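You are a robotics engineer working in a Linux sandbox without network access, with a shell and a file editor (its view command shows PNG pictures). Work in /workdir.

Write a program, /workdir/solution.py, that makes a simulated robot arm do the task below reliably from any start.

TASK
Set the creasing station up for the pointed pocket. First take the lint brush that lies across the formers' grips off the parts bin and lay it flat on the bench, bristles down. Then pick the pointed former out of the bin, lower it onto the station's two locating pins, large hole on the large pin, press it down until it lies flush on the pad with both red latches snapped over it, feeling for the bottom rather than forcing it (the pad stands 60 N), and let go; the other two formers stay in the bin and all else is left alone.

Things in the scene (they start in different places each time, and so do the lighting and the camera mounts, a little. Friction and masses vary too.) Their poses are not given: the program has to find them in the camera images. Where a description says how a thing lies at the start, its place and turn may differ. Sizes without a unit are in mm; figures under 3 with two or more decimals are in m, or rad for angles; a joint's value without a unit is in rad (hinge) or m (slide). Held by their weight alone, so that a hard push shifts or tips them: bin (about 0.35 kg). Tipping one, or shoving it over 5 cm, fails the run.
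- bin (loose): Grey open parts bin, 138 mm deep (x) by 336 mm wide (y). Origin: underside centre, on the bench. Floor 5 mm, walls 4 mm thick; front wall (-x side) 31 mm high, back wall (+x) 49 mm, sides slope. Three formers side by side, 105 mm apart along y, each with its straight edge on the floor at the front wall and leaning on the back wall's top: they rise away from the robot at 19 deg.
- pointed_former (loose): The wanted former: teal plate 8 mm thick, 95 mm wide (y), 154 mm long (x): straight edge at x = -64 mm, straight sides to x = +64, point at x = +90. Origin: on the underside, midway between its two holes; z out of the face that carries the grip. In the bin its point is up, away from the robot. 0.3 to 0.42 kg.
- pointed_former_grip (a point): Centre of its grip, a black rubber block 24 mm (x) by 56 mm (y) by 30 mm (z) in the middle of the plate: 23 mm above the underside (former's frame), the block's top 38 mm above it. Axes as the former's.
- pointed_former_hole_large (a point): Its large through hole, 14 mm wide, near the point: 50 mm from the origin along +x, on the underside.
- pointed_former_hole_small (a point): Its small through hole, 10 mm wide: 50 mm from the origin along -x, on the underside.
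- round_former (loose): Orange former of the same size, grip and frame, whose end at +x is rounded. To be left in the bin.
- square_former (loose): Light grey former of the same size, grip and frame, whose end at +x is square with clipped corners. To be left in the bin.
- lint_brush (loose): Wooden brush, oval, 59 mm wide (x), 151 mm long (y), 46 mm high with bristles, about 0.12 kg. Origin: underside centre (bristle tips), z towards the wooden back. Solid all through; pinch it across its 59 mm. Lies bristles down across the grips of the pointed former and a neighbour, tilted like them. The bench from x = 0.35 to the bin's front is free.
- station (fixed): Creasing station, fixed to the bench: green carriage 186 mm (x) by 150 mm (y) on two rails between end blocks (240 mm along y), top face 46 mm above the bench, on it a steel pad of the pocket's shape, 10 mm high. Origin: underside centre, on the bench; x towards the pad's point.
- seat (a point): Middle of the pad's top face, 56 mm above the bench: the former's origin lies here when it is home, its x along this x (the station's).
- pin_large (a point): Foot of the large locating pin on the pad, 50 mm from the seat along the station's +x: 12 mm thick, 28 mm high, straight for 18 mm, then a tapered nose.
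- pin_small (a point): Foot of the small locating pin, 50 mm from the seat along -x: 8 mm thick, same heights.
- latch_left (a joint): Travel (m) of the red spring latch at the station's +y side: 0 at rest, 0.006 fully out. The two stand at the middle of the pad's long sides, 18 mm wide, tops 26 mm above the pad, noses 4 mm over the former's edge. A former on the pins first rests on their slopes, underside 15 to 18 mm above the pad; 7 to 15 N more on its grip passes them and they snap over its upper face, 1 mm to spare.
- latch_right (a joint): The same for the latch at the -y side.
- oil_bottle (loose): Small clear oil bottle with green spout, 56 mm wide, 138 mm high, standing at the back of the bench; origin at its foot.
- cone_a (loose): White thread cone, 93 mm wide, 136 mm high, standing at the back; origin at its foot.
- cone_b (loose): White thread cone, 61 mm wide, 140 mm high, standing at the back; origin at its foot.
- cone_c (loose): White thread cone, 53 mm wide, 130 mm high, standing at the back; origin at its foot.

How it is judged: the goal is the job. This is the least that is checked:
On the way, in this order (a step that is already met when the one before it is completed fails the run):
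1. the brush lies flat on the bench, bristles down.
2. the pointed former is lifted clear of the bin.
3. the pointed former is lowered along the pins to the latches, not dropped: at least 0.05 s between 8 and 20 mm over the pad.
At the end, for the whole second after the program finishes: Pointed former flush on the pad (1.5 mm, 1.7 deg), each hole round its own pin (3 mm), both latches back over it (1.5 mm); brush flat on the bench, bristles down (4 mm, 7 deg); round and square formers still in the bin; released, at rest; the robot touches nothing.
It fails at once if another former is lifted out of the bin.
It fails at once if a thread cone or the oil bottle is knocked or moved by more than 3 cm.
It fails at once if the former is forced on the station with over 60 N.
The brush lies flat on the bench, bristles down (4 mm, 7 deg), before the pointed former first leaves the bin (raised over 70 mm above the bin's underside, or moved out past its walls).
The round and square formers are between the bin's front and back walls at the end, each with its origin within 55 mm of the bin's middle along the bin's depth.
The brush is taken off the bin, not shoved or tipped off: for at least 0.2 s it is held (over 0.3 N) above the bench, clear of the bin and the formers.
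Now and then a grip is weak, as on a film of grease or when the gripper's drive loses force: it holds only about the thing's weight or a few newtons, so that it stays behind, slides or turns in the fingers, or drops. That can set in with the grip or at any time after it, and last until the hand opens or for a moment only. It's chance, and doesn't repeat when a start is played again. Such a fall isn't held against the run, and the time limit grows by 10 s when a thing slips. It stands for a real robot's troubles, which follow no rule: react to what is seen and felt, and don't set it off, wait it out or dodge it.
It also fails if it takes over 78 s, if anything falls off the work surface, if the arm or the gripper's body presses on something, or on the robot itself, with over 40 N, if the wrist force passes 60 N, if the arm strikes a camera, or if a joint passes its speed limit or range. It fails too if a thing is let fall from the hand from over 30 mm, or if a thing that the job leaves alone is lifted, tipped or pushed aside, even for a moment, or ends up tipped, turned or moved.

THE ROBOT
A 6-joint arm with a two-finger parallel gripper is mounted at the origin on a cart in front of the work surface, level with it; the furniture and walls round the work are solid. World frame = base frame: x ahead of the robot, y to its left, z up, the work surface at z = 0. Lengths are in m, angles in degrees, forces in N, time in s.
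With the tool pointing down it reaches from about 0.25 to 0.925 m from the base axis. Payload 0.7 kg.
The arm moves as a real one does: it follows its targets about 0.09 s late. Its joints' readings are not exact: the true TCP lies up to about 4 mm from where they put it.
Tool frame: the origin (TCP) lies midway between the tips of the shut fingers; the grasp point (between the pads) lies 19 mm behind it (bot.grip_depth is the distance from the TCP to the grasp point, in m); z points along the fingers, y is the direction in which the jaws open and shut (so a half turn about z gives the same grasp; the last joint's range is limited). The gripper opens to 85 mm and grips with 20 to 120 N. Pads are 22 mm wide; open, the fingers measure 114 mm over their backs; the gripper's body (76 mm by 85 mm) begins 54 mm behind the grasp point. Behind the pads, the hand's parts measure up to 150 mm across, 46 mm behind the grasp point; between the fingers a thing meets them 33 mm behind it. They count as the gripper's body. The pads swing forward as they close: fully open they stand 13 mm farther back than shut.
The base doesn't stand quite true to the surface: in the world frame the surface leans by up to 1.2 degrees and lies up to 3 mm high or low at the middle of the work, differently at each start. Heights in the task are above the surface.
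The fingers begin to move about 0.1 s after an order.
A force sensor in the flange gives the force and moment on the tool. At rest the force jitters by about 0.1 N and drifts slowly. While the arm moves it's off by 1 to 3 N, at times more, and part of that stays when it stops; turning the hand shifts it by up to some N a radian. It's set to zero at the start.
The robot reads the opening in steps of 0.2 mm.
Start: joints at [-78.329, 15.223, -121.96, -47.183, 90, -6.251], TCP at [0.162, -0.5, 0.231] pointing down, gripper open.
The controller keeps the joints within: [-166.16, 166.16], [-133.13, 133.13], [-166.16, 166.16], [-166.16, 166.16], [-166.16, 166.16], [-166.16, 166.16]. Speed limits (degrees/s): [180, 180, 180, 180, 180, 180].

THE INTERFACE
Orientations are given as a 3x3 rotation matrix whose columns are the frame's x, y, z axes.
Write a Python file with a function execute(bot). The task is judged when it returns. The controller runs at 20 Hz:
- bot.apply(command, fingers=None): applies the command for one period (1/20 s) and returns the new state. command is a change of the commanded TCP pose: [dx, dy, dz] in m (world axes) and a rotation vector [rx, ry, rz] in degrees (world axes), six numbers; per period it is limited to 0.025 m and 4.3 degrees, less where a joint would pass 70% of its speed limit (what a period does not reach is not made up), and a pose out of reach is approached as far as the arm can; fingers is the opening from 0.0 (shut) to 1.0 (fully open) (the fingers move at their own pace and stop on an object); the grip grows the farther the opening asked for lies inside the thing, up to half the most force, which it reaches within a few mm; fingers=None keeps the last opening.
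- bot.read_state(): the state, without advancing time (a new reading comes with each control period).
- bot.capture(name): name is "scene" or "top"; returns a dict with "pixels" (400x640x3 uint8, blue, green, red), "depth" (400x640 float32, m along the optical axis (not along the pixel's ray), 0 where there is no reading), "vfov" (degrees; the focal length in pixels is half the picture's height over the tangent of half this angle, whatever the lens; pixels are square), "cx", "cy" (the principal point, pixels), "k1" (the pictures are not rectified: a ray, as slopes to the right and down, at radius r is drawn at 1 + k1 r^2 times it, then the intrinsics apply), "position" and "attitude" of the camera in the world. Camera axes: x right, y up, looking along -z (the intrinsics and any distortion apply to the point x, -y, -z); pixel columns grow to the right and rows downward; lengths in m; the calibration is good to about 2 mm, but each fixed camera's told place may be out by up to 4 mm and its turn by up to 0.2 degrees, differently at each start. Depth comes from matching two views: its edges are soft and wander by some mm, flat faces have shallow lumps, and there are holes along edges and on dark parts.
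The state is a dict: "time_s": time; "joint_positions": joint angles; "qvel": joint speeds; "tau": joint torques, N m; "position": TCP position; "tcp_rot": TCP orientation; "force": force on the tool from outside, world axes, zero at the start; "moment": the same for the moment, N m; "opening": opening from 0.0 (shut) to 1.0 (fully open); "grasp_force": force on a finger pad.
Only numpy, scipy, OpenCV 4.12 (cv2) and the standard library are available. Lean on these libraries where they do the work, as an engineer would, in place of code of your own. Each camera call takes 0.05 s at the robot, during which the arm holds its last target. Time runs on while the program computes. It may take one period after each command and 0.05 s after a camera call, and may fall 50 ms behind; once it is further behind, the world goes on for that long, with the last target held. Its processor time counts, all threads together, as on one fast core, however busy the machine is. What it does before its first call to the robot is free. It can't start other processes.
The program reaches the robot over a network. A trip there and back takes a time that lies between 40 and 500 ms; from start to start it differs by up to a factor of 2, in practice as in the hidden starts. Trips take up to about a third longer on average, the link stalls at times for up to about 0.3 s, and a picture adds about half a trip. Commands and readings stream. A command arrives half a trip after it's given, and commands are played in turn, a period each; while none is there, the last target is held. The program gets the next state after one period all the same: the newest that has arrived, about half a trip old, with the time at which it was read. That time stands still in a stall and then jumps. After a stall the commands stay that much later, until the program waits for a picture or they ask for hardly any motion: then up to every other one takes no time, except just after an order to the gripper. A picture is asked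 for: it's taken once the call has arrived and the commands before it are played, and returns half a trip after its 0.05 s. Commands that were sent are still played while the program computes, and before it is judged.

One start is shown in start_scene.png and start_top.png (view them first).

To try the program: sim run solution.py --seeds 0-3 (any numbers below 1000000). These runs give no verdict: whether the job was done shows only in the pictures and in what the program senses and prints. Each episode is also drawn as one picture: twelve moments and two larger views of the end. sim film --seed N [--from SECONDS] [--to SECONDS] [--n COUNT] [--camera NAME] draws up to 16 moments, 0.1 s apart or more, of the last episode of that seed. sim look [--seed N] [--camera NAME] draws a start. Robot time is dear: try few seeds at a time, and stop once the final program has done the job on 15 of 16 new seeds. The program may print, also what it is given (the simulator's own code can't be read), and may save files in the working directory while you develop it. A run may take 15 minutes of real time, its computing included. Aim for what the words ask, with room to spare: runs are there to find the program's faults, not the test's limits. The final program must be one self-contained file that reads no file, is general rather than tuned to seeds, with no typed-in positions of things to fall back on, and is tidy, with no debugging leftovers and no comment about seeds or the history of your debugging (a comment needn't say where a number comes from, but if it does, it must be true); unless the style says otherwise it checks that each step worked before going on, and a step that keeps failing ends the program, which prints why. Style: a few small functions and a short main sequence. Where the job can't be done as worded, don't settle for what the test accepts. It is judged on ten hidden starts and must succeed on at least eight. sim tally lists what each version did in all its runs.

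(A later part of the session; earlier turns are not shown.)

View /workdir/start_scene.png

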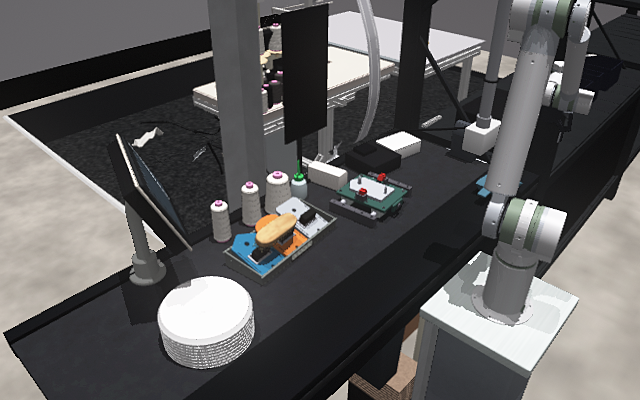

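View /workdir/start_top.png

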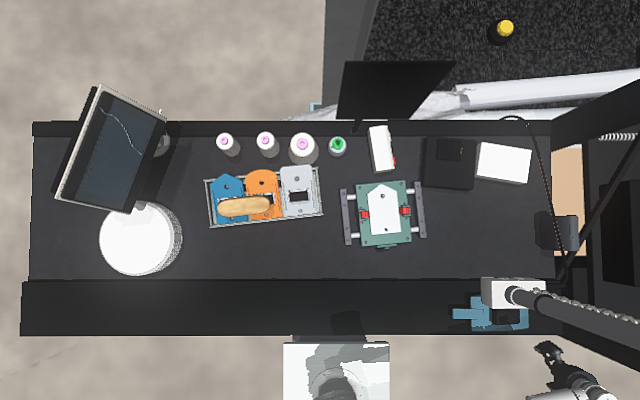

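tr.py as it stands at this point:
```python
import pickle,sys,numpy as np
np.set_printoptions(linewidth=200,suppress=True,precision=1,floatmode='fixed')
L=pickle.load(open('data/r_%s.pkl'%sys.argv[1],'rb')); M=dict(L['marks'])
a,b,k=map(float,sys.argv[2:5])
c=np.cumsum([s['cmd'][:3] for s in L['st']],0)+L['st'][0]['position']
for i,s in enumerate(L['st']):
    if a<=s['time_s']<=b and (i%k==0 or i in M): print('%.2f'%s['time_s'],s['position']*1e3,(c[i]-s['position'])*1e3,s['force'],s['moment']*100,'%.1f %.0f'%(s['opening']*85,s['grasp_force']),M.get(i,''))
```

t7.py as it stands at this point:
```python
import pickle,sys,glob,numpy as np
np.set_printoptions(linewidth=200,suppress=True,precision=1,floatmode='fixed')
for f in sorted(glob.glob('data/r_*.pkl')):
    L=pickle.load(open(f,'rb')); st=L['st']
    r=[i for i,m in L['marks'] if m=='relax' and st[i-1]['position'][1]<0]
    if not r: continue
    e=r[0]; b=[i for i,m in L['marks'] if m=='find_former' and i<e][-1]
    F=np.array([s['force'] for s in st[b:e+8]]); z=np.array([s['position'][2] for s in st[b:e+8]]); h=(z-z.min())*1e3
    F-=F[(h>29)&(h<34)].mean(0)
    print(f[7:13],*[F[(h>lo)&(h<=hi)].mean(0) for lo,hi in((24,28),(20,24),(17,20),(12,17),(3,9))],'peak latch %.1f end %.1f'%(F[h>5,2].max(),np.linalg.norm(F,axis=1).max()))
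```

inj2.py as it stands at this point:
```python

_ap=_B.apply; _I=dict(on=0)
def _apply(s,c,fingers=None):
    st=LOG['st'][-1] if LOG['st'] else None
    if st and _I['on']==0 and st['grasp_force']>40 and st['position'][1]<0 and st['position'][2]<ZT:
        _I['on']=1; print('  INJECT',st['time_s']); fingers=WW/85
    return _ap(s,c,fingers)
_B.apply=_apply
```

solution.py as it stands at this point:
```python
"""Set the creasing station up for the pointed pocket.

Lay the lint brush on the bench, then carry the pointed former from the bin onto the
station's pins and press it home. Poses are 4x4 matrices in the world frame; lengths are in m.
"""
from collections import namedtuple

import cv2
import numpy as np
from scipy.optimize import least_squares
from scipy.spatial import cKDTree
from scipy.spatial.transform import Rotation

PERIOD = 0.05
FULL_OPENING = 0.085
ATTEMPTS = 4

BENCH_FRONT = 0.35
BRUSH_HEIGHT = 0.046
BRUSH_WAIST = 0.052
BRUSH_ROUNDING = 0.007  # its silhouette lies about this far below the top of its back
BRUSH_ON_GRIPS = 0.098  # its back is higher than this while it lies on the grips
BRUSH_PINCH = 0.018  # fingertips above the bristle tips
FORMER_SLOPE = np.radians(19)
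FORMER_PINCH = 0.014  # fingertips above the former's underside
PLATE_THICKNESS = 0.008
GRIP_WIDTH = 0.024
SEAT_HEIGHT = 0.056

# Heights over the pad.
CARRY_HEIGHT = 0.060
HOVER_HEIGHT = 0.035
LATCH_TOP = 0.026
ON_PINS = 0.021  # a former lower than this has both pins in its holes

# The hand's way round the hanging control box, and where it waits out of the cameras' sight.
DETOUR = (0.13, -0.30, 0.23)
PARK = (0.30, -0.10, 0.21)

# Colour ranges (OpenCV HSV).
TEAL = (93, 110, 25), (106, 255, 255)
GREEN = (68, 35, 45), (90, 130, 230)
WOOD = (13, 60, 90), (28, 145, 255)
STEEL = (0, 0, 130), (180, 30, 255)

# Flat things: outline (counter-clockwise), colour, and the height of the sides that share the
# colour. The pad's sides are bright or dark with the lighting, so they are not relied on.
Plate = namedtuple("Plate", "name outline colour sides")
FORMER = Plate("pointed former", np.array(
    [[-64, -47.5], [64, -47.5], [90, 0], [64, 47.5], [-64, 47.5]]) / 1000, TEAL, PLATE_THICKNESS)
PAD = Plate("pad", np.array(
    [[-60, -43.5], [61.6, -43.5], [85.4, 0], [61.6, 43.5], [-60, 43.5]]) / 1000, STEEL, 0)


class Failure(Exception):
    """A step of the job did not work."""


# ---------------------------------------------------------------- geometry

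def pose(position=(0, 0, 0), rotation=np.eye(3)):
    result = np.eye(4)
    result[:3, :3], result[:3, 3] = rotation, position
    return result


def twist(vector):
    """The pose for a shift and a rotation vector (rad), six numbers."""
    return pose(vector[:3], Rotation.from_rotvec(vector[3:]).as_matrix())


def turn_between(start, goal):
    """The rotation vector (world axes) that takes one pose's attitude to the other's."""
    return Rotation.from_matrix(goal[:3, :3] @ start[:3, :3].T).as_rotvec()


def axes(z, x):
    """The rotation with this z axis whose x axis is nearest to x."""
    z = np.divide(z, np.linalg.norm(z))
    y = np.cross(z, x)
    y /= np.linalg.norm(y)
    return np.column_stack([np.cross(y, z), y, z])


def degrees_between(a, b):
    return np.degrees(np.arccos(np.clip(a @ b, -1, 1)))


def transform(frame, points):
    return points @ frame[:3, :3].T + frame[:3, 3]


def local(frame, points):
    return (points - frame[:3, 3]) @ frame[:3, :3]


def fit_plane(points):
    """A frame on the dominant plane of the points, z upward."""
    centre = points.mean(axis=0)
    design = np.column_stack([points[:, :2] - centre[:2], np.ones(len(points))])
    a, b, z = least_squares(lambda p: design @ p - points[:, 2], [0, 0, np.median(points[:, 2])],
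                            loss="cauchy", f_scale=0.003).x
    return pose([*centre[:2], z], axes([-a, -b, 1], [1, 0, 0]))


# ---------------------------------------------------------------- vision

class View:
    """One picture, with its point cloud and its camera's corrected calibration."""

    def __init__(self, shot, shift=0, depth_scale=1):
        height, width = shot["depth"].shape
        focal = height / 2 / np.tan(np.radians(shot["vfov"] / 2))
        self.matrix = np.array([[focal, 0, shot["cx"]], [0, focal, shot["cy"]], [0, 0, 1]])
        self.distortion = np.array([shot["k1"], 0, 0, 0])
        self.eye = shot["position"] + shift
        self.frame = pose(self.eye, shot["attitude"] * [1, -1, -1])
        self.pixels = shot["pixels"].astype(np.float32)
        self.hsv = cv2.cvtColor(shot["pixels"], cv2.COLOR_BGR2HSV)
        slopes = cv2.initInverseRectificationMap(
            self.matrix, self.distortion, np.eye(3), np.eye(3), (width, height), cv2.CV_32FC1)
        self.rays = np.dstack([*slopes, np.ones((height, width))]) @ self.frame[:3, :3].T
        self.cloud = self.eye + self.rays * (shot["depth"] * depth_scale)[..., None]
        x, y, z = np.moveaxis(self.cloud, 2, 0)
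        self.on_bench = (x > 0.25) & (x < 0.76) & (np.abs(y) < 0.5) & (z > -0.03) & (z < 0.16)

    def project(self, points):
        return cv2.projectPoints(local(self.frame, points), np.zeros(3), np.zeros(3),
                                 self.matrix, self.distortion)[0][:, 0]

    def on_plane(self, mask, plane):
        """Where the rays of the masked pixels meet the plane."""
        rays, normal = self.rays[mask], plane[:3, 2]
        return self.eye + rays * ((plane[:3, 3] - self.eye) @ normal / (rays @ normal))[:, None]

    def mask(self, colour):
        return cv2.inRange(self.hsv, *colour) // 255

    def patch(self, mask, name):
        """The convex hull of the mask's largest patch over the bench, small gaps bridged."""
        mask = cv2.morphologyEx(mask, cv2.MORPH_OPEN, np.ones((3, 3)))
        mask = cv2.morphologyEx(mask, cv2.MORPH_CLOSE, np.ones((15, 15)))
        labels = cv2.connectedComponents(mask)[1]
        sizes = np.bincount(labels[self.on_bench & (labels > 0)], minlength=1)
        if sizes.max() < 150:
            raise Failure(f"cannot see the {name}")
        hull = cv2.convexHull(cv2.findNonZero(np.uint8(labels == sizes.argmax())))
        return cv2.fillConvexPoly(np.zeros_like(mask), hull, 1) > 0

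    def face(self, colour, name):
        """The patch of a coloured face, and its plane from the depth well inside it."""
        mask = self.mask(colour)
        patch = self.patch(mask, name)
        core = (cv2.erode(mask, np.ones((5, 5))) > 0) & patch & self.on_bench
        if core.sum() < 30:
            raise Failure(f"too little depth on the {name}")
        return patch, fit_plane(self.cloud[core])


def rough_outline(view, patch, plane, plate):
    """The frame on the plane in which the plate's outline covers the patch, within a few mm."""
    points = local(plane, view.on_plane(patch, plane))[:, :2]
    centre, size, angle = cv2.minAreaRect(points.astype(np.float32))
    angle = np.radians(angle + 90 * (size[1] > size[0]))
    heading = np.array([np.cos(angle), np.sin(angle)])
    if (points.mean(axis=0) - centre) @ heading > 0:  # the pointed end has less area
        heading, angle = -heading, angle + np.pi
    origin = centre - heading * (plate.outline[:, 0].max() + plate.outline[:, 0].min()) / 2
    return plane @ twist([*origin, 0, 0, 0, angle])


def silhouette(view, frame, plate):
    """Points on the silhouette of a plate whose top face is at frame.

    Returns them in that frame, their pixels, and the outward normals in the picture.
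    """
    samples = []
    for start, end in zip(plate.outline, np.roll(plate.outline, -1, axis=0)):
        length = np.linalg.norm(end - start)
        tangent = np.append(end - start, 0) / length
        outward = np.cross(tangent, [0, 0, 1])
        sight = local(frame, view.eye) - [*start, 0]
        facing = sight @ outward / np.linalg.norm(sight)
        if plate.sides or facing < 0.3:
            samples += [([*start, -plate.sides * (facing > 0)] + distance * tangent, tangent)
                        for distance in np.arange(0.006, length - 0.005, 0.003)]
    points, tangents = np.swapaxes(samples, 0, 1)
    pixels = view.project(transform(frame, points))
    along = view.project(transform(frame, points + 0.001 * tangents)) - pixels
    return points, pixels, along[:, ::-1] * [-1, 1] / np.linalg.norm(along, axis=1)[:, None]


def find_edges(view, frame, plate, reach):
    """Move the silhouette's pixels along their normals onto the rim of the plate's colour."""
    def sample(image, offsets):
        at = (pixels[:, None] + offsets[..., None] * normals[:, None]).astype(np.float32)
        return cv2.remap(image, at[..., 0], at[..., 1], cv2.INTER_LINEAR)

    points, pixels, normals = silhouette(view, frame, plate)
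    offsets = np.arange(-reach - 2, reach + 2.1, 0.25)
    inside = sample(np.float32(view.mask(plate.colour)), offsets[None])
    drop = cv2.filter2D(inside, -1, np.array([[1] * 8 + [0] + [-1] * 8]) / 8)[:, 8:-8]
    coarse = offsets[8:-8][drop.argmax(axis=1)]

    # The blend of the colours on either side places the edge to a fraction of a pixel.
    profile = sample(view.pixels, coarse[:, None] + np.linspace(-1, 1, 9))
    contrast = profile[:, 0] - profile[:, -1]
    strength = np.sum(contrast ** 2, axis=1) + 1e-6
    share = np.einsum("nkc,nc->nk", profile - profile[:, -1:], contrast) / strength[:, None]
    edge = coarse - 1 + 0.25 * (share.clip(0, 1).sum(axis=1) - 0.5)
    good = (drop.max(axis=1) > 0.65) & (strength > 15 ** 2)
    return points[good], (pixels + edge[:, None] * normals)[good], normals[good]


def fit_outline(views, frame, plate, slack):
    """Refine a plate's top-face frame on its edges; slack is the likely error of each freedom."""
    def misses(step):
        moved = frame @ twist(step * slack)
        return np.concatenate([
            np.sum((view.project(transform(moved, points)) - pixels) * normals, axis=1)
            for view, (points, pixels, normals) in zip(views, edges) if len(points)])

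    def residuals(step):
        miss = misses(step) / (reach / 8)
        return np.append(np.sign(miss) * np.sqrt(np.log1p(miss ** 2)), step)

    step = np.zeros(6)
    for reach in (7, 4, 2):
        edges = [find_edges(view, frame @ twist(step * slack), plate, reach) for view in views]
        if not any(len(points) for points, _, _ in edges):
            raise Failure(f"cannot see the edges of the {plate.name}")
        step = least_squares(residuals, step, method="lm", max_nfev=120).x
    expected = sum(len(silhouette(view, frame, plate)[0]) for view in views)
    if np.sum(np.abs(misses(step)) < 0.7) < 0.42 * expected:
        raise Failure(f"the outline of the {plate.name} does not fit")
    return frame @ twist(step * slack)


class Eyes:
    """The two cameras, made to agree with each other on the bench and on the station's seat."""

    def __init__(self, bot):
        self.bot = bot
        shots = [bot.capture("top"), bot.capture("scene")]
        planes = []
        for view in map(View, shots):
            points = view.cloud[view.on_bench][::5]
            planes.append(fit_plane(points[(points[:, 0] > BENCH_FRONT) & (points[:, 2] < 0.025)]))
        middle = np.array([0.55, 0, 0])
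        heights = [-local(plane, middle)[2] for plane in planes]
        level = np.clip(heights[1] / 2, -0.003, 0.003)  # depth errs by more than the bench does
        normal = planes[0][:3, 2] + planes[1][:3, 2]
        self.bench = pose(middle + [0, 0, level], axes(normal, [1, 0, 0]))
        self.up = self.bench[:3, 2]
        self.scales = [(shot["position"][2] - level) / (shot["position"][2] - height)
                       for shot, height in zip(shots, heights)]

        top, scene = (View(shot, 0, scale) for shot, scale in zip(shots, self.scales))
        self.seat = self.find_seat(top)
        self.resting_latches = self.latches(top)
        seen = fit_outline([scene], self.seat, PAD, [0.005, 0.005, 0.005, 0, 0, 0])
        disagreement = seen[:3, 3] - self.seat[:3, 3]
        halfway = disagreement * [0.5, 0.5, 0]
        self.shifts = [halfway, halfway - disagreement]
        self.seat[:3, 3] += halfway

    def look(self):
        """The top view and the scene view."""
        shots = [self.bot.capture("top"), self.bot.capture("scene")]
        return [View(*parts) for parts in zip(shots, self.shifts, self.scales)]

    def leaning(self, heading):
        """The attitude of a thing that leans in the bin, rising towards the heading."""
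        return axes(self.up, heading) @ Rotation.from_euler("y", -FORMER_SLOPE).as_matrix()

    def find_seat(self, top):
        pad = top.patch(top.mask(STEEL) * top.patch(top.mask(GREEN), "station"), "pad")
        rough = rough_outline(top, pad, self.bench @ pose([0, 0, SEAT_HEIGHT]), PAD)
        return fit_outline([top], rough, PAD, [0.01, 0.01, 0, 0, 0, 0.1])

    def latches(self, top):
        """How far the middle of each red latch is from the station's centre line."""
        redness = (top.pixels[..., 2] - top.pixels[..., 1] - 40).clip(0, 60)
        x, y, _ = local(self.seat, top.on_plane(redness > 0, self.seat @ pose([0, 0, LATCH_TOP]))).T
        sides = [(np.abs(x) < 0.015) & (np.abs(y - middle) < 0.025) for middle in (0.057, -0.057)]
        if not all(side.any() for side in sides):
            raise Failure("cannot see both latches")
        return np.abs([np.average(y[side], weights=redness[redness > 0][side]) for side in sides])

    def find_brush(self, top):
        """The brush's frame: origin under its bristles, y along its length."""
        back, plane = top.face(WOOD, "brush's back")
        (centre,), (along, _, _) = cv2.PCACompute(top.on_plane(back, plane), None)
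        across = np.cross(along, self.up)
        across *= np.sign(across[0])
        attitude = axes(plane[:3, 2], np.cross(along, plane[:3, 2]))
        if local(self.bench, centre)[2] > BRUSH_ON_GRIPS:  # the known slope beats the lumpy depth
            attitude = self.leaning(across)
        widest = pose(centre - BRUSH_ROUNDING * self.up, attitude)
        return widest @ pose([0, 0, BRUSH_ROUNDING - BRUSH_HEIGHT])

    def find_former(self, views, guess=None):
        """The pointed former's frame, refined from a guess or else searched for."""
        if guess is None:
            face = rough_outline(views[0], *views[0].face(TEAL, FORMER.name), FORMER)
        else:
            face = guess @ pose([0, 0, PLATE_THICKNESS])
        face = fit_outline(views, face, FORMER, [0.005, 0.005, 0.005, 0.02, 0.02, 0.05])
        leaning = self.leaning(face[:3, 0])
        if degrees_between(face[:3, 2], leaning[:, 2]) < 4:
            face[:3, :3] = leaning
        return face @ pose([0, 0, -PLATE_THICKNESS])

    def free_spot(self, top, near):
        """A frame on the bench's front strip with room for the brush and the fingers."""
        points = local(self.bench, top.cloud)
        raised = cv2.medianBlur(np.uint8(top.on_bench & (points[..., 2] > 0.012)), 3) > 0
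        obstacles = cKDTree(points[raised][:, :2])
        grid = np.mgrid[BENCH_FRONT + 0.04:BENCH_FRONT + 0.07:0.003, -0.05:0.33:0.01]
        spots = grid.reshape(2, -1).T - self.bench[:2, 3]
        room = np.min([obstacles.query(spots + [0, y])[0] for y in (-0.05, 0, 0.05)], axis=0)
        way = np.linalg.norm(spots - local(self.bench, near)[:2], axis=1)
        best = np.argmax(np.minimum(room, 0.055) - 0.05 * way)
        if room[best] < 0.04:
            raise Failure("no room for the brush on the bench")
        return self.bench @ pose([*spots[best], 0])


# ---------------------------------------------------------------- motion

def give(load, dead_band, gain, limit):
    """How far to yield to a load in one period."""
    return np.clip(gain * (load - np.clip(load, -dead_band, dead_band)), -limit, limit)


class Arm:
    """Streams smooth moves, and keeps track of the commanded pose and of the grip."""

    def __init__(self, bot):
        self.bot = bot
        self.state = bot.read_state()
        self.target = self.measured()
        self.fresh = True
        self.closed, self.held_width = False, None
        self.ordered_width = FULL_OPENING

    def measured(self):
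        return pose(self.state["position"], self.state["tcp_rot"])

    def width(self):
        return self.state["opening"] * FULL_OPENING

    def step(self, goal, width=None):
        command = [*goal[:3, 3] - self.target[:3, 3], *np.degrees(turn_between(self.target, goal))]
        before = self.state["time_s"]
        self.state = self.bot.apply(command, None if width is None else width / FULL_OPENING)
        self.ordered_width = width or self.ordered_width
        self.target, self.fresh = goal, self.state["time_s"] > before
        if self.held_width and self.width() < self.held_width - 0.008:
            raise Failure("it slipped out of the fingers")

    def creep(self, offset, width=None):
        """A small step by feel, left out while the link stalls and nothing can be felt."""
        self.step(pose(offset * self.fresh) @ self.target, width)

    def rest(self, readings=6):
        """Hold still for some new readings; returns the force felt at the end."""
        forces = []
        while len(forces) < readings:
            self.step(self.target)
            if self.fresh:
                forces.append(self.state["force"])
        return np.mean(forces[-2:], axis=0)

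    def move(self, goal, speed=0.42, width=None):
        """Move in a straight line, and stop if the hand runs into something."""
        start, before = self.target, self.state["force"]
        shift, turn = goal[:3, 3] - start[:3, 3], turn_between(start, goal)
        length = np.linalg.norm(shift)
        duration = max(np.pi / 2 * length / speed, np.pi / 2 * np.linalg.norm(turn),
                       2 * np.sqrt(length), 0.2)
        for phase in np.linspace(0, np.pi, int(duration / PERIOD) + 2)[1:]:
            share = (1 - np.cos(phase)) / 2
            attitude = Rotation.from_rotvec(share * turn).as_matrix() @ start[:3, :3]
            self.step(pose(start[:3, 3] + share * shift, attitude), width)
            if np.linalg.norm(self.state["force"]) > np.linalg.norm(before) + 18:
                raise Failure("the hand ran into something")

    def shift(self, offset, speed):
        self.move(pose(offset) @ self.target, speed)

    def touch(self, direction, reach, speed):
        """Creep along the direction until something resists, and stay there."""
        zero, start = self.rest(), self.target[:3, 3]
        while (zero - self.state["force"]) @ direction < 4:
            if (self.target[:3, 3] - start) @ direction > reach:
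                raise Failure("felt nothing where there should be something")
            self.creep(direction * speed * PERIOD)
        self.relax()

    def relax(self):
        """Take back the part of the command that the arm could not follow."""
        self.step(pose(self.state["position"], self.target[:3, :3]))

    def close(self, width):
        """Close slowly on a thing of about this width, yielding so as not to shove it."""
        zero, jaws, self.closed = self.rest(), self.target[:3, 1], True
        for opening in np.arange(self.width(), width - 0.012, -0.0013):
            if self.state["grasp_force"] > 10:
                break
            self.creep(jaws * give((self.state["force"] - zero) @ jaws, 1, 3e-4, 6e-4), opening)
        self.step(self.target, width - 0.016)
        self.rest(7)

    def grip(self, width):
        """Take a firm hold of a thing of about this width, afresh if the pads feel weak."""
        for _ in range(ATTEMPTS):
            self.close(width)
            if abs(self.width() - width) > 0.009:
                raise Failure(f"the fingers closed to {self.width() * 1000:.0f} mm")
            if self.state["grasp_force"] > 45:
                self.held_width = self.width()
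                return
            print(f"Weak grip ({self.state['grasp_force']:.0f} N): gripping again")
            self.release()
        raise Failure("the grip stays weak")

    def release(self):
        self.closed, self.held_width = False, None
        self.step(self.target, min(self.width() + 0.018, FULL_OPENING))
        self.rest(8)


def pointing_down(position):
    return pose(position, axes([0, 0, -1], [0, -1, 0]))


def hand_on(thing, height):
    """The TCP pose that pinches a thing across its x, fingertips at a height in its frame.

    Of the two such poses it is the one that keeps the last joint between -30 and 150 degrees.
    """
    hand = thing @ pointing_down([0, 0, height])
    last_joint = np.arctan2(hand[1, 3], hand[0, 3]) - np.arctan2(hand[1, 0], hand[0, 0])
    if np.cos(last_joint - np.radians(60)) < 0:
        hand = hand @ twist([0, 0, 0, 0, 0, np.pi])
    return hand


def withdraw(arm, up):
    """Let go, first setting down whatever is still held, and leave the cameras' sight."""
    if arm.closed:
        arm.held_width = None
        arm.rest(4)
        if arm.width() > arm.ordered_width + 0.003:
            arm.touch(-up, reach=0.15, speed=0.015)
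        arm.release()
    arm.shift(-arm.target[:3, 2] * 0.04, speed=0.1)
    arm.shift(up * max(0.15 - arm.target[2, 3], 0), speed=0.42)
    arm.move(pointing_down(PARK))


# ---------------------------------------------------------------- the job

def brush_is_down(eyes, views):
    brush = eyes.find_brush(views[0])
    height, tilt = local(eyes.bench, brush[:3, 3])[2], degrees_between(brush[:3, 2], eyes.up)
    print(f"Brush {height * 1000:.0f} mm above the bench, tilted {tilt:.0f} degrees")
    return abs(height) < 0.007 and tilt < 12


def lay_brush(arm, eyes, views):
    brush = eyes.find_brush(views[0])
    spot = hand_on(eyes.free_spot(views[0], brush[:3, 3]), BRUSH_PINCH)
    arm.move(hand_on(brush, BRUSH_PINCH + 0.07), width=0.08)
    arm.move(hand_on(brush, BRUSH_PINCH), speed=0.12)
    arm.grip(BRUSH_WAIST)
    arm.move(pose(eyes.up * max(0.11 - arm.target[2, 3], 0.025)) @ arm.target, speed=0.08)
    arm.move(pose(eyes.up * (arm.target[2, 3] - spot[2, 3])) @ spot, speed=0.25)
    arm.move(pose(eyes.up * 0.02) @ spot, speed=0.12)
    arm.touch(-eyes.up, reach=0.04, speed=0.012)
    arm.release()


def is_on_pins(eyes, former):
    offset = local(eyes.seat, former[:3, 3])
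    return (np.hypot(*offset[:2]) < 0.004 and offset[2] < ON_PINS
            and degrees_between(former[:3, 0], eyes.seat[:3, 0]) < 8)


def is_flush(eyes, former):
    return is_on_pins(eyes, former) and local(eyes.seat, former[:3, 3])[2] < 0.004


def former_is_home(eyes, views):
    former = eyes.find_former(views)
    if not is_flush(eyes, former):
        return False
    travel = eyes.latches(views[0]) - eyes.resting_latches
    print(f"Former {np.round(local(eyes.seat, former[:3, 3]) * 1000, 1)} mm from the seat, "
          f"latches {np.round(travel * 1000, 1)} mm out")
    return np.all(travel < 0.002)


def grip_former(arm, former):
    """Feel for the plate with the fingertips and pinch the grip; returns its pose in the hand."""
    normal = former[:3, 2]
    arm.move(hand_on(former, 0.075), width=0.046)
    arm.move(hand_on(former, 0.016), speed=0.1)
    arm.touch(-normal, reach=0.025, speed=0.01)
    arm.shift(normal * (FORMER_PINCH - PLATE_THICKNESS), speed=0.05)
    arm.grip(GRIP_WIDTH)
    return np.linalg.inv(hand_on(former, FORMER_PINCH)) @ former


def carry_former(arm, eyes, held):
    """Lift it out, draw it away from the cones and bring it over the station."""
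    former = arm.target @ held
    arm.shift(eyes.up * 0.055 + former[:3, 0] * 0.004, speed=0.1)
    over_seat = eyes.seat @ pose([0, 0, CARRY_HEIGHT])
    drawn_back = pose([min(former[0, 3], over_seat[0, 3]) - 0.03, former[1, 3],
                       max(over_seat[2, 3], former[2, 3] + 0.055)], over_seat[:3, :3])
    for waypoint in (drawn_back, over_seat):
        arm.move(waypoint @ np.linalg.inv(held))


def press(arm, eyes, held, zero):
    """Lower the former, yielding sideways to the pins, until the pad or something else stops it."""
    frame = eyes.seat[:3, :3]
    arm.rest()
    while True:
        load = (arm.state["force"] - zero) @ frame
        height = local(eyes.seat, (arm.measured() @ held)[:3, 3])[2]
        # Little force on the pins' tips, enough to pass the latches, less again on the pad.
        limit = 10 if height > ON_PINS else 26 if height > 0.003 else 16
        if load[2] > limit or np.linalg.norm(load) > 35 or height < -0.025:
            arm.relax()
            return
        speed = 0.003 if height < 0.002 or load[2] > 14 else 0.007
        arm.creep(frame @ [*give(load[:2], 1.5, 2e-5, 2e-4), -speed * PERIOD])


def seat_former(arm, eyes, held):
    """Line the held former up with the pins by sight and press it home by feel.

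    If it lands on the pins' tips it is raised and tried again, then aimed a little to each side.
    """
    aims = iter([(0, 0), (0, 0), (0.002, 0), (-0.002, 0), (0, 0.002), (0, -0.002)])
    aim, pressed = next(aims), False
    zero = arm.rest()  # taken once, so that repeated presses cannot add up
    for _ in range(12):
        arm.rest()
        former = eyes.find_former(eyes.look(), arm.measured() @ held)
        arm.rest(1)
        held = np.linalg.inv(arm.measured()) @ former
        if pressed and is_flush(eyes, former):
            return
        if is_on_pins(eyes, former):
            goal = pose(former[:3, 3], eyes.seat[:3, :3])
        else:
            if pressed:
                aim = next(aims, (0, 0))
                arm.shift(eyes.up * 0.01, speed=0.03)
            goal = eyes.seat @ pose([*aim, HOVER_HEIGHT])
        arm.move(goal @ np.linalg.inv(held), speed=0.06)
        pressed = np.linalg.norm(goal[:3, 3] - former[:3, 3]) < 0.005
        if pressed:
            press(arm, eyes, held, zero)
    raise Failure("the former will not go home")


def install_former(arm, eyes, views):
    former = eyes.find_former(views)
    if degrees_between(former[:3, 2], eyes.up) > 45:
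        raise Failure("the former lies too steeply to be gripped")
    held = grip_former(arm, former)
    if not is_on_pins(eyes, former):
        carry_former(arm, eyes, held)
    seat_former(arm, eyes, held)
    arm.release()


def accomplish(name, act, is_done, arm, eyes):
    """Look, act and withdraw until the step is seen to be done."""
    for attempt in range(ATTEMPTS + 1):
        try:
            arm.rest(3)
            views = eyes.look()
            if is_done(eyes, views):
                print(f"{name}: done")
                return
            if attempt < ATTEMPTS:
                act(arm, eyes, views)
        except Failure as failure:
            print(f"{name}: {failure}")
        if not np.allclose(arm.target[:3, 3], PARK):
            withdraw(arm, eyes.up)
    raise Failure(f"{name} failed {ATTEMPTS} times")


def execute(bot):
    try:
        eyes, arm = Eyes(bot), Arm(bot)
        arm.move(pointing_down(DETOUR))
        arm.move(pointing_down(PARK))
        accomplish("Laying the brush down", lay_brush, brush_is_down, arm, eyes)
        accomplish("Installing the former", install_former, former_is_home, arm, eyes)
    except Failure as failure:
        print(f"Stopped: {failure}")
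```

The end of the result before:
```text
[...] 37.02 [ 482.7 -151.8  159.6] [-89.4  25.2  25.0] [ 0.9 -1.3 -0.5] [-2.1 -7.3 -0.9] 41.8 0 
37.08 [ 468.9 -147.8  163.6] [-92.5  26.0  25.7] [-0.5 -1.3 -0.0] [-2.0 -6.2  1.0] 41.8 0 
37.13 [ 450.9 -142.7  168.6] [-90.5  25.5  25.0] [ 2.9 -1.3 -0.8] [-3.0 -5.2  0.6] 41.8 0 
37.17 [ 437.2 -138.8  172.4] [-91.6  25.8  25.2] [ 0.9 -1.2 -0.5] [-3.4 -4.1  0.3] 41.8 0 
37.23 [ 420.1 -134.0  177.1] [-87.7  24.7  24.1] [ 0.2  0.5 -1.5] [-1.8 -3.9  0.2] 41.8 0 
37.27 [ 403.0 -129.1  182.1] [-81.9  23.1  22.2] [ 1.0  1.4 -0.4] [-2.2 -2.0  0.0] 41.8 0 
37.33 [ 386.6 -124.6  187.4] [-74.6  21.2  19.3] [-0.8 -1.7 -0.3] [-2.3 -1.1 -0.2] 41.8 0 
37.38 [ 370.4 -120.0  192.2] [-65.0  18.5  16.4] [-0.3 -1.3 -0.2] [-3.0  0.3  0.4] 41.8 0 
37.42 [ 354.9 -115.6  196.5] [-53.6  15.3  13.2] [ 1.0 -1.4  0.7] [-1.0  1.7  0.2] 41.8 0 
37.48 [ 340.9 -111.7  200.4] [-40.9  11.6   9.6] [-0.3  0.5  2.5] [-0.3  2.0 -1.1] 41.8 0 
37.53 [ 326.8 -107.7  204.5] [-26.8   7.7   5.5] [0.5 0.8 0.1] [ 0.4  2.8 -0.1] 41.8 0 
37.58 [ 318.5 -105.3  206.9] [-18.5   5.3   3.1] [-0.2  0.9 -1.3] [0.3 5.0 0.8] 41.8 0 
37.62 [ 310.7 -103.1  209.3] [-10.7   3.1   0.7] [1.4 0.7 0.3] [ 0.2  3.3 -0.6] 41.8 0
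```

```bash
cd /workdir; (cat solution.py logw.py inj2.py; echo "ZT=.084;WW=24.6") > d1.py; sim run d1.py --seeds 108 | grep -v find_b; python3 tr.py 470469 34.2 37.5 1 | cut -c1-125
```

```text
seed 108: stopped at 35.98 s: the force at the wrist passed 60 N (35.98 s, 0.64 s of it while the program computed)
  peaks (forces smoothed over 0.04 s; joint_speed as a share of its limit): {'wrist_N': 60.32, 'joint_speed': 0.43}
  printed:
      0.0 latches [58.12 54.59]
    Brush 62 mm above the bench, tilted 19 degrees
      2.5 free_spot [420.02 240.01   0.48]
      7.3 grip 50.0 mm 61 N
      12.0 relax (array([420.21, 240.01,  18.75]), array([-0.51, -1.62,  9.8 ]))
    Brush -2 mm above the bench, tilted 7 degrees
    Laying the brush down: done
      15.8 find_former [ 25.94 184.85  25.26  -1.38 -19.     0.  ]
      15.8 find_former [ 25.94 184.85  25.26  -1.38 -19.     0.  ]
      20.1 relax (array([573.61, 184.44,  34.95]), array([-2.39, -0.86,  7.42]))
      22.1 grip 22.8 mm 59 N
      25.6 find_former [-0.01 -1.75 61.54  0.02 -1.03 -1.68]
      27.0 find_former [-0.8   0.23 36.14  0.08 -0.31  1.32]
      INJECT 30.8
      35.0 relax (array([ 520.98, -161.44,   62.84]), array([-5.27,  3.99, 13.53]))
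      35.4 find_former [ 0.77 -1.8   0.13  0.45 -0.54 -0.44]
    log 470469
seed 108 drawn, picture: /workdir/pics/film_46_108.png
1 run
34.20 [ 520.5 -161.3   64.0] [-0.1 -0.0 -0.9] [ 0.3 -1.2 -0.2] [-1.7 -5.8  1.6] 24.7 0 
34.25 [ 520.5 -161.3   63.8] [-0.1 -0.0 -0.9] [ 0.5 -1.3  0.2] [-1.8 -5.0  0.2] 24.7 0 
34.30 [ 520.5 -161.3   63.7] [-0.1 -0.0 -0.9] [ 0.2 -0.7 -0.1] [-1.2 -5.7  0.2] 24.7 0 
34.35 [ 520.5 -161.3   63.5] [-0.1 -0.0 -0.9] [ 0.5 -0.9 -0.3] [-1.2 -4.9  0.0] 24.7 0 
34.40 [ 520.5 -161.3   63.4] [-0.1  0.0 -0.9] [ 0.5 -0.7 -0.2] [ 0.1 -6.5  1.2] 24.7 0 
34.45 [ 520.5 -161.3   63.3] [-0.1  0.0 -1.0] [ 0.9 -0.9 -0.1] [-1.4 -6.0  0.0] 24.7 0 
34.50 [ 520.5 -161.3   63.1] [-0.2  0.1 -1.0] [ 1.3 -1.1 -0.4] [-1.6 -6.0  1.1] 24.7 0 
34.56 [ 520.6 -161.4   63.0] [-0.2  0.1 -1.0] [-0.8 -0.4  1.9] [ 9.5 14.0  3.0] 24.7 1 
34.60 [ 520.6 -161.4   63.0] [-0.3  0.1 -1.2] [-0.7 -0.3  2.4] [16.0 18.5  2.6] 24.7 2 
34.65 [ 520.7 -161.4   63.0] [-0.3  0.1 -1.3] [-1.4  0.3  3.9] [27.0 26.4  3.8] 24.7 2 
34.70 [ 520.8 -161.4   63.0] [-0.4  0.1 -1.4] [-1.9  1.7  5.2] [41.0 34.7  4.1] 24.7 3 
34.75 [ 520.9 -161.4   62.9] [-0.5  0.2 -1.5] [-2.7  2.0  6.6] [56.6 47.4  6.9] 24.7 4 
34.80 [ 520.9 -161.4   62.9] [-0.6  0.2 -1.7] [-2.8  2.2  8.1] [62.8 48.1  6.0] 24.7 4 
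34.85 [ 520.9 -161.4   62.9] [-0.6  0.2 -1.8] [-3.2  3.1  8.4] [67.9 55.1  6.4] 24.7 5 
34.90 [ 520.9 -161.4   62.9] [-0.7  0.2 -1.9] [-4.3  3.2  9.9] [75.0 67.6  6.8] 24.7 6 
34.95 [ 520.9 -161.4   62.9] [-0.7  0.3 -2.1] [-4.7  3.3 11.3] [81.5 76.7  8.2] 24.7 6 
35.01 [ 521.0 -161.4   62.8] [-0.8  0.3 -2.2] [-5.5  3.9 12.8] [90.0 85.7  8.7] 24.7 7 
35.05 [ 521.0 -161.4   62.8] [-0.0  0.0  0.0] [-5.3  4.0 13.5] [92.7 88.6  9.9] 24.7 7 
35.10 [ 521.0 -161.4   62.8] [-0.0  0.0  0.0] [-5.7  4.1 14.4] [95.8 93.7 10.4] 24.7 7 relax
35.16 [ 521.0 -161.4   62.8] [-0.0  0.0  0.0] [-6.0  4.2 14.1] [96.5 93.5  9.7] 24.7 7 
35.20 [ 521.0 -161.4   62.8] [-0.0 -0.0  0.0] [-4.6  3.6 15.8] [85.2 67.7  8.9] 24.7 8 
35.26 [ 521.0 -161.4   62.8] [-0.0 -0.0  0.0] [-3.9  3.2 16.5] [81.2 58.5  8.5] 24.7 8 
35.30 [ 521.0 -161.4   62.8] [ 0.0 -0.0  0.0] [-4.0  3.5 16.5] [80.8 56.2  7.9] 24.7 8 
35.35 [ 521.0 -161.4   62.8] [ 0.0 -0.0  0.0] [-4.2  3.3 16.5] [80.6 55.4  8.7] 24.7 8 
35.74 [ 521.0 -161.4   62.8] [ 0.0 -0.0  0.0] [-4.2  3.3 16.7] [80.3 55.1  9.2] 24.7 8 find_former
35.79 [ 521.0 -161.4   62.8] [ 0.0 -0.0  0.0] [-4.0  3.0 16.8] [79.8 55.4  9.3] 24.7 8 
35.83 [ 521.0 -161.4   62.8] [ 0.0 -0.0  0.0] [-4.1  3.3 16.6] [80.2 55.2  8.0] 24.7 8 
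35.89 [ 521.0 -161.4   62.8] [ 0.0 -0.0  0.0] [-4.2  3.3 16.4] [80.4 55.2  8.7] 24.7 8 
35.94 [ 519.7 -161.4   62.2] [ 1.3 -0.0  0.7] [-34.7   6.6  41.2] [179.1 608.4  26.9] 30.3 22
```

```bash
cd /workdir; python3 - <<'E'
s=open('solution.py').read()
def rep(a,b):
    global s
    assert a in s,a
    s=s.replace(a,b)
rep('''            self.release()
        raise Failure("the grip stays weak")

    def release(self):
        self.closed, self.held_width = False, None
        self.step(self.target, min(self.width() + 0.018, FULL_OPENING))
        self.rest(8)
''','''            self.open(0.018)
        raise Failure("the grip stays weak")

    def open(self, by):
        self.closed, self.held_width = False, None
        self.step(self.target, min(self.width() + by, FULL_OPENING))
        self.rest(6)

    def release(self):
        """Loosen, back off, then open: fingertips that open while they press on something jam."""
        start, back = self.state["position"], -self.target[:3, 2]
        self.open(0.002)
        self.shift(back * 0.006, speed=0.03)
        for _ in range(20):
            if (self.state["position"] - start) @ back > 0.003:
                break
            self.rest(1)
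        self.open(0.016)
''')
open('solution.py','w').write(s)
E
cat > t9.py <<'E'
from solution import *
import pickle,glob
np.set_printoptions(linewidth=200,suppress=True,precision=1,floatmode='fixed')
for f in sorted(glob.glob('data/r_*.pkl')):
    L=pickle.load(open(f,'rb')); S=L['shots']; st=L['st']
    tops=[s for s in S if s[0]=='top']; out=[]
    v0=View(tops[0][2])
    for s in (tops[0],tops[2],tops[-1]):
        v=View(s[2]); m=v.mask(((8,155,90),(18,255,255))); p=v.on_plane(m&v.on_bench>0,pose([0,0,.055]))
        x=np.sort(p[:,0]); tip=p[p[:,0]>x[-1]-.035]
        out.append([np.mean(x[-40:])*1e3,tip[:,1].mean()*1e3])
    out=np.array(out)
    g=[i for i,m in L['marks'] if m=='grip']
    r=[]
    for i in g[:2]:
        j=max(k for k in range(i) if st[k]['f'] is not None and (st[k-1]['f'] is None) and k<i-12)
        F=np.array([s['force'] for s in st[j:i]])-st[j]['force']; c=np.sum([s['cmd'][:3] for s in st[j:i]],0)*1e3
        k=next((k for k in range(len(F)) if abs(F[k,0])>1.5),len(F)-1)
        r.append('touch at %.0f Fx %.1f..%.1f Fz %.1f yield %.1f'%(st[j+k]['opening']*85,F[:,0].min(),F[:,0].max(),F[:,2].max(),c[0]))
    print(f[7:13],'orange after brush',out[1]-out[0],'after former',out[2]-out[1],r)
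E
python3 t9.py
```

```text
469927 orange after brush [-0.2 -0.5] after former [-1.2  0.0] ['touch at 52 Fx -5.7..0.8 Fz 9.9 yield 0.0', 'touch at 23 Fx -1.4..1.1 Fz 3.5 yield -0.1']
470469 orange after brush [0.8 0.3] after former [-0.6 -0.8] ['touch at 57 Fx -3.1..0.9 Fz 3.2 yield -1.3', 'touch at 26 Fx -3.6..0.4 Fz 4.1 yield -0.8']
489781 orange after brush [3.5 0.0] after former [-0.2  0.0] ['touch at 63 Fx -4.4..1.1 Fz 6.8 yield -4.3', 'touch at 35 Fx -2.0..0.5 Fz 2.7 yield -0.2']
493602 orange after brush [ 2.1 -0.4] after former [-0.2 -0.9] ['touch at 64 Fx -6.2..1.6 Fz 5.5 yield -5.5', 'touch at 36 Fx -2.1..0.2 Fz 2.7 yield -0.7']
497089 orange after brush [3.1 0.0] after former [0.5 0.0] ['touch at 65 Fx -5.6..1.7 Fz 3.4 yield -3.2', 'touch at 32 Fx -2.9..0.3 Fz 4.2 yield -0.7']
501693 orange after brush [5.0 0.5] after former [-0.2 -0.1] ['touch at 62 Fx -5.5..0.2 Fz 4.3 yield -1.2', 'touch at 35 Fx -3.5..0.4 Fz 3.7 yield -0.1']
506460 orange after brush [1.5 0.7] after former [0.7 0.7] ['touch at 58 Fx -5.0..0.6 Fz 4.5 yield -1.4', 'touch at 23 Fx -3.8..0.4 Fz 2.7 yield 0.0']
508234 orange after brush [-1.6 -0.3] after former [ 2.0 -0.3] ['touch at 65 Fx -4.1..0.4 Fz 7.9 yield -3.1', 'touch at 37 Fx -3.3..0.3 Fz 1.3 yield -1.4']
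515526 orange after brush [-0.6  0.9] after former [ 2.2 -0.5] ['touch at 65 Fx -5.3..0.0 Fz 6.6 yield -1.3', 'touch at 30 Fx -3.6..0.4 Fz 2.6 yield -0.7']
515736 orange after brush [1.6 0.0] after former [-0.1  0.0] []
521769 orange after brush [0.7 0.4] after former [ 0.0 -0.5] ['touch at 66 Fx -5.2..0.4 Fz 8.8 yield -2.8', 'touch at 36 Fx -3.0..1.2 Fz 1.9 yield -2.2']
524681 orange after brush [5.0 0.0] after former [-0.4  0.0] ['touch at 63 Fx -5.4..0.9 Fz 5.9 yield -3.9', 'touch at 29 Fx -3.2..0.4 Fz 4.5 yield -0.7']
525321 orange after brush [4.2 0.0] after former [0.8 0.0] ['touch at 58 Fx -6.9..0.3 Fz 5.5 yield -1.7', 'touch at 32 Fx -1.8..0.6 Fz 2.5 yield -0.7']
535448 orange after brush [0.3 0.2] after former [0.4 0.1] ['touch at 57 Fx -4.3..0.6 Fz 5.0 yield -1.7', 'touch at 23 Fx -1.7..1.0 Fz 1.6 yield -0.2']
540312 orange after brush [-3.1  0.2] after former [-0.6  0.0] ['touch at 61 Fx -4.2..2.0 Fz 6.2 yield -2.7', 'touch at 28 Fx -3.6..0.4 Fz 5.4 yield -0.9']
```

```bash
cd /workdir; python3 - <<'E'
s=open('solution.py').read()
def rep(a,b):
    global s
    assert a in s,a
    s=s.replace(a,b)
rep('''        for opening in np.arange(self.width(), width - 0.012, -0.0013):
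            if self.state["grasp_force"] > 10:
                break
            self.creep(jaws * give((self.state["force"] - zero) @ jaws, 1, 3e-4, 6e-4), opening)
''','''        opening = self.width()
        for _ in range(100):
            if self.state["grasp_force"] > 10 or opening < width - 0.012:
                break
            push = (self.state["force"] - zero) @ jaws
            if abs(push) < 2:
                opening -= 0.001
            self.creep(jaws * give(push, 1, 3e-4, 4e-4), opening)
''')
rep('''        halfway = disagreement * [0.5, 0.5, 0]
        self.shifts = [halfway, halfway - disagreement]
        self.seat[:3, 3] += halfway
''','''        shift = disagreement * [0.5, 0.5, 0] - SIGHT_OFFSET
        self.shifts = [shift, shift - disagreement]
        self.seat[:3, 3] += shift
''')
rep('''ATTEMPTS = 4
''','''ATTEMPTS = 4
SIGHT_OFFSET = (0.003, 0, 0)  # where a thing is seen less where the arm finds it, on average
''')
rep("return abs(height) < 0.007 and tilt < 12","return abs(height) < 0.007 and tilt < 16  # the depth's lumps alone give up to 11 degrees")
open('solution.py','w').write(s)
E
rm data/r_*; (cat solution.py logw.py inj2.py; echo "ZT=.084;WW=24.6") > d1.py; sim run d1.py --seeds 108 | grep -v find_b; python3 tr.py 470469 35.5 41 2 | cut -c1-125
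(cat solution.py logw.py inj2.py | sed "s/st\['position'\]\[1\]<0 and/st['position'][0]<.45 and/"; echo "ZT=.027;WW=53") > d2.py; sim run d2.py --seeds 8 | grep -v find_b;  cat solution.py logw.py > dev.py; sim run dev.py --seeds 10 | grep -v find_b; python3 t9.py; sim tally | tail -3
```

```text
seed 108: ran (42.24 s, 0.9 s of it while the program computed)
  peaks (forces smoothed over 0.04 s; joint_speed as a share of its limit): {'wrist_N': 28.36, 'joint_speed': 0.43}
  printed:
      0.0 latches [58.12 54.59]
    Brush 63 mm above the bench, tilted 19 degrees
      2.5 free_spot [420.02 240.01   0.48]
      7.7 grip 49.6 mm 61 N
      12.2 relax (array([420.33, 239.97,  20.23]), array([-1.99, -2.21, 11.29]))
    Brush -1 mm above the bench, tilted 3 degrees
    Laying the brush down: done
      16.7 find_former [ 22.58 184.84  25.39  -1.22 -19.     0.  ]
      16.7 find_former [ 22.58 184.84  25.39  -1.22 -19.     0.  ]
      21.1 relax (array([570.83, 184.49,  34.08]), array([-1.95, -1.62,  9.18]))
      23.4 grip 22.8 mm 59 N
      26.9 find_former [-3.06 -1.29 62.09 -0.32 -0.53 -1.67]
      28.3 find_former [-0.82  0.11 35.99  0.31 -0.54  1.43]
      INJECT 32.1083
      36.3 relax (array([ 521.  , -161.25,   62.76]), array([-5.62,  3.87, 13.65]))
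      36.6 find_former [ 0.76 -1.83  0.16  0.44 -0.49 -0.48]
      40.6 find_former [-0.47 -0.42  0.33 -0.07 -0.29 -0.08]
      40.6 latches [57.98 54.46]
    Former [-0.5 -0.4  0.3] mm from the seat, latches [-0.1 -0.1] mm out
    Installing the former: done
    log 470469
seed 108 drawn, picture: /workdir/pics/film_47_108.png
1 run
35.52 [ 520.7 -161.2   63.8] [-0.2  0.1 -1.0] [-0.7 -0.8 -0.0] [-2.0  5.6 -0.0] 24.7 0 
35.62 [ 520.6 -161.2   63.5] [-0.2  0.1 -1.0] [-0.3 -1.1 -0.6] [-1.8 -0.0  1.1] 24.7 0 
35.71 [ 520.5 -161.1   63.2] [-0.1  0.1 -0.9] [ 0.4 -1.0 -0.2] [-1.4 -3.4  0.3] 24.7 0 
35.81 [ 520.6 -161.2   62.9] [-0.1  0.1 -1.0] [-0.7  0.1  2.4] [11.9 15.3  1.8] 24.7 1 
35.92 [ 520.8 -161.2   62.9] [-0.3  0.2 -1.3] [-1.8  1.0  4.6] [32.1 29.7  3.6] 24.7 2 
36.01 [ 520.9 -161.2   62.9] [-0.4  0.2 -1.5] [-3.2  2.3  7.9] [59.8 52.6  6.8] 24.7 4 
36.12 [ 520.9 -161.2   62.8] [-0.6  0.3 -1.8] [-4.0  3.1  9.6] [76.3 66.9  7.5] 24.7 5 
36.21 [ 521.0 -161.2   62.8] [-0.7  0.4 -2.0] [-4.9  3.6 12.0] [87.1 80.2  8.2] 24.7 6 
36.31 [ 521.0 -161.3   62.8] [-0.0  0.0  0.0] [-5.6  3.9 13.7] [95.2 91.4 10.1] 24.7 7 
36.36 [ 521.0 -161.3   62.7] [-0.0  0.0  0.0] [-5.6  3.9 14.1] [97.4 95.4 10.6] 24.7 7 relax
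36.41 [ 521.0 -161.3   62.7] [-0.0  0.0  0.0] [-5.7  4.0 14.0] [96.0 92.4 10.5] 24.7 7 
36.51 [ 521.0 -161.2   62.7] [-0.0 -0.0  0.0] [-4.7  3.5 16.0] [85.6 64.6  8.7] 24.7 8 
36.58 [ 521.0 -161.2   62.7] [ 0.0 -0.0  0.0] [-4.4  3.2 16.6] [84.6 61.0  8.5] 24.7 8 
37.16 [ 521.0 -161.2   62.7] [ 0.0 -0.0  0.0] [-4.2  3.3 16.5] [84.1 61.0  8.5] 24.7 8 find_former
37.20 [ 521.0 -161.2   62.7] [ 0.0 -0.0  0.0] [-4.3  3.2 16.4] [84.6 59.5  8.6] 24.7 8 
37.30 [ 521.0 -161.2   62.7] [ 0.0 -0.0  0.0] [-4.7  3.2 16.3] [83.9 60.6  8.2] 24.7 8 
37.40 [ 520.7 -161.2   62.5] [ 0.3 -0.1  0.2] [-13.2   4.8  24.5] [109.4 216.0  12.4] 26.5 12 
37.51 [ 520.7 -161.2   62.5] [ 0.3 -0.1  0.2] [-13.4   4.8  24.1] [112.2 216.0  13.1] 26.5 12 
37.60 [ 520.7 -161.2   62.5] [ 0.3 -0.1  1.4] [-13.4   5.0  24.2] [111.1 215.3  13.3] 26.5 12 
37.70 [ 520.5 -161.1   62.6] [ 0.5 -0.1  3.8] [-8.8  2.2 19.1] [ 65.1 139.0   8.1] 26.5 10 
37.80 [ 519.6 -160.8   62.9] [ 1.4 -0.5  5.6] [ 2.0 -1.1  2.3] [ -8.6 -26.3  -0.3] 26.8 1 
37.90 [ 518.4 -160.2   63.7] [ 2.6 -1.1  5.0] [ 1.2 -0.6 -0.8] [-1.2 -8.2  0.6] 26.8 0 
38.00 [ 518.5 -160.3   65.8] [ 2.5 -1.0  3.0] [ 0.5 -0.9 -0.5] [-2.0 -0.9  0.1] 26.8 0 
38.11 [ 519.2 -160.6   67.2] [ 1.7 -0.7  1.6] [ 0.1 -0.2 -0.4] [-1.7 -2.5 -0.2] 26.8 0 
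38.20 [ 520.0 -160.9   68.0] [ 1.0 -0.4  0.7] [ 0.3 -0.2 -0.2] [-1.5 -0.3 -0.7] 31.5 0 
38.30 [ 520.5 -161.1   68.6] [ 0.5 -0.2  0.2] [ 0.5 -0.2 -0.5] [-1.8 -1.5  0.2] 42.5 0 
38.40 [ 520.8 -161.2   68.9] [ 0.2 -0.1  0.4] [ 0.6 -0.2 -0.7] [-0.7 -1.6  0.2] 42.8 0 
38.50 [ 520.8 -161.3   69.2] [ 0.2 -0.1  4.6] [ 0.4 -0.6 -0.9] [-1.3 -2.0 -0.5] 42.8 0 
38.60 [ 520.6 -161.2   71.5] [ 0.4 -0.2 10.2] [ 1.2 -1.2 -2.1] [-3.3 -1.7 -0.0] 42.8 0 
38.70 [ 520.7 -161.2   78.1] [ 0.3 -0.2 13.1] [ 0.6 -0.5 -0.0] [-0.6 -0.5 -1.1] 42.8 0 
38.80 [ 521.1 -161.4   87.7] [-0.0 -0.1 12.4] [ 0.6 -1.4 -0.4] [-1.9 -1.2 -0.3] 42.8 0 
38.90 [ 521.4 -161.5   97.7] [-0.4 -0.0  8.8] [ 1.4 -0.8 -0.4] [-1.4 -3.9 -1.0] 42.8 0 
39.00 [ 521.6 -161.6  105.7] [-0.6  0.1  3.1] [ 0.5 -0.1 -0.2] [-1.3 -1.9  0.8] 42.8 0 
39.10 [ 521.7 -161.7  109.8] [-0.7  0.1  3.8] [ 0.1 -1.6 -0.7] [-2.8 -3.0  1.3] 42.8 0 
39.21 [ 520.8 -161.3  111.7] [-0.0 -0.4 14.1] [ 0.8 -0.5 -2.0] [ 0.0 -2.3  0.1] 42.8 0 
39.30 [ 520.2 -161.0  119.3] [ 0.3 -0.8 20.4] [ 0.7 -1.2 -1.7] [-2.7 -1.0 -0.1] 42.8 0 
39.41 [ 520.6 -161.2  134.7] [-0.2 -0.7 14.1] [-0.2 -0.2 -0.8] [-1.0 -1.1  0.9] 42.8 0 
39.51 [ 521.1 -161.4  147.1] [-2.1 -0.1  3.3] [-0.3 -0.4  0.4] [-1.7  0.9  0.7] 42.8 0 
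39.60 [ 521.0 -161.5  151.8] [-12.7   2.9   1.5] [ 0.8 -1.5 -1.0] [-1.4  0.3 -0.3] 42.8 0 
39.71 [ 514.8 -160.3  153.6] [-26.7   7.5   5.2] [ 2.6 -0.2 -0.0] [-4.0 -8.9 -0.6] 42.8 0 
39.80 [ 498.6 -155.9  156.3] [-38.4  10.9  10.1] [ 0.5  0.4 -2.1] [-3.6 -8.2 -0.1] 42.8 0 
39.90 [ 473.9 -149.1  163.0] [-46.4  13.3  12.3] [ 1.4 -0.1 -1.8] [-4.0 -7.4 -0.5] 42.8 0 
40.00 [ 443.0 -140.5  171.5] [-50.1  14.4  13.2] [-0.5  0.1 -1.4] [-3.9 -5.1  0.4] 42.8 0 
40.11 [ 406.3 -130.2  181.9] [-46.2  13.3  11.7] [ 0.7  0.6 -2.7] [-0.2 -0.2  1.8] 42.8 0 
40.20 [ 376.3 -122.0  191.3] [-44.0  12.9   9.9] [ 2.5 -2.0 -1.4] [-1.0 -0.0  0.5] 42.8 0 
40.31 [ 343.7 -112.9  200.4] [-31.7   9.5   6.3] [-0.4 -1.3  0.6] [-0.7  3.6 -0.7] 42.8 0 
40.40 [ 322.3 -106.9  206.7] [-21.0   6.5   2.9] [ 1.0 -0.9 -0.2] [0.0 4.5 0.0] 42.8 0 
40.50 [ 307.6 -102.8  211.3] [-7.6  2.8 -1.3] [ 0.5 -1.4 -0.6] [1.6 7.0 0.2] 42.8 0 
40.60 [ 302.3 -101.4  212.9] [-2.3  1.4 -2.9] [ 0.4 -1.5 -0.1] [0.4 1.9 0.6] 42.8 0 
seed 8: ran (44.03 s, 0.95 s of it while the program computed)
  peaks (forces smoothed over 0.04 s; joint_speed as a share of its limit): {'wrist_N': 23.47, 'joint_speed': 0.42}
  printed:
      0.0 latches [58.08 53.36]
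    Brush 60 mm above the bench, tilted 19 degrees
      2.5 free_spot [420.   280.     2.36]
      8.2 grip 49.8 mm 61 N
      INJECT 12.4833
      13.4 relax (array([419.65, 279.52,  16.16]), array([-3.29,  0.51,  8.62]))
    Brush 0 mm above the bench, tilted 1 degrees
    Laying the brush down: done
      18.1 find_former [  4.86 336.61  27.25   4.78 -19.    -0.  ]
      18.1 find_former [  4.86 336.61  27.25   4.78 -19.    -0.  ]
      23.3 relax (array([554.81, 336.5 ,  31.38]), array([-4.76, -0.01,  5.84]))
      25.5 grip 22.8 mm 59 N
      29.7 find_former [ 0.92 -0.23 63.4  -0.04 -0.79 -0.6 ]
      31.1 find_former [-0.41 -0.18 35.52  0.21 -0.31  0.08]
      38.2 relax (array([ 502.21, -190.41,   68.9 ]), array([-4.11,  3.27, 12.42]))
      38.5 find_former [ 1.46 -0.69  0.22 -0.25 -0.4  -0.09]
      42.3 find_former [ 0.89 -0.46  0.31 -0.26 -0.25 -0.27]
      42.3 latches [58.16 53.84]
    Former [ 0.9 -0.5  0.3] mm from the seat, latches [0.1 0.5] mm out
    Installing the former: done
    log 501693
seed 8 drawn, picture: /workdir/pics/film_48_8.png
1 run
seed 10: ran (43.5 s, 0.98 s of it while the program computed)
  peaks (forces smoothed over 0.04 s; joint_speed as a share of its limit): {'wrist_N': 16.45, 'joint_speed': 0.45}
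  printed:
      0.0 latches [58.4  54.56]
    Brush 63 mm above the bench, tilted 19 degrees
      2.5 free_spot [420.01 299.97   5.4 ]
      8.4 grip 49.6 mm 60 N
      12.7 relax (array([420.85, 299.76,  25.53]), array([-1.58, -1.26, 11.39]))
    Brush -1 mm above the bench, tilted 1 degrees
    Laying the brush down: done
      17.5 find_former [  9.07 256.24  26.21  -5.74 -19.     0.  ]
      17.5 find_former [  9.07 256.24  26.21  -5.74 -19.     0.  ]
      22.2 relax (array([558.5 , 256.  ,  34.67]), array([-3.46, -0.59,  7.77]))
      24.4 grip 22.8 mm 59 N
      28.2 find_former [-0.53 -1.39 59.98  0.87 -0.93 -0.24]
      29.6 find_former [ 0.88 -1.31 35.43  0.14 -0.12  0.48]
      36.8 relax (array([ 531.08, -187.77,   68.23]), array([-4.51,  4.53, 13.77]))
      37.1 find_former [ 1.32 -0.94 -0.22  0.   -0.62  0.36]
      41.8 find_former [-0.13 -0.17 -0.01 -0.38 -0.22  0.09]
      41.8 latches [58.42 54.25]
    Former [-0.1 -0.2 -0. ] mm from the seat, latches [ 0.  -0.3] mm out
    Installing the former: done
    log 524681
seed 10 drawn, picture: /workdir/pics/film_49_10.png
1 run
470469 orange after brush [-0.3  0.0] after former [-0.6  0.0] ['touch at 51 Fx -4.6..0.6 Fz 7.6 yield 0.0', 'touch at 23 Fx -3.7..0.1 Fz 4.3 yield 0.0']
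501693 orange after brush [1.5 0.8] after former [ 0.2 -1.6] ['touch at 56 Fx -3.3..1.2 Fz 5.8 yield -1.6', 'touch at 23 Fx -1.7..1.0 Fz 1.4 yield -0.1']
524681 orange after brush [2.0 0.0] after former [0.1 0.0] ['touch at 57 Fx -6.3..0.0 Fz 10.1 yield -2.9', 'touch at 25 Fx -2.7..0.0 Fz 2.8 yield -0.2']
version 17, d2.py: 1 runs, on seeds 8; peak wrist force 24 N, highest fall 1 mm, largest shift of a thing to be left alone 1 mm
version 18, dev.py: 1 runs, on seeds 10; peak wrist force 16 N, highest fall 2 mm, largest shift of a thing to be left alone 1 mm
The program as it stands hasn't run.
```

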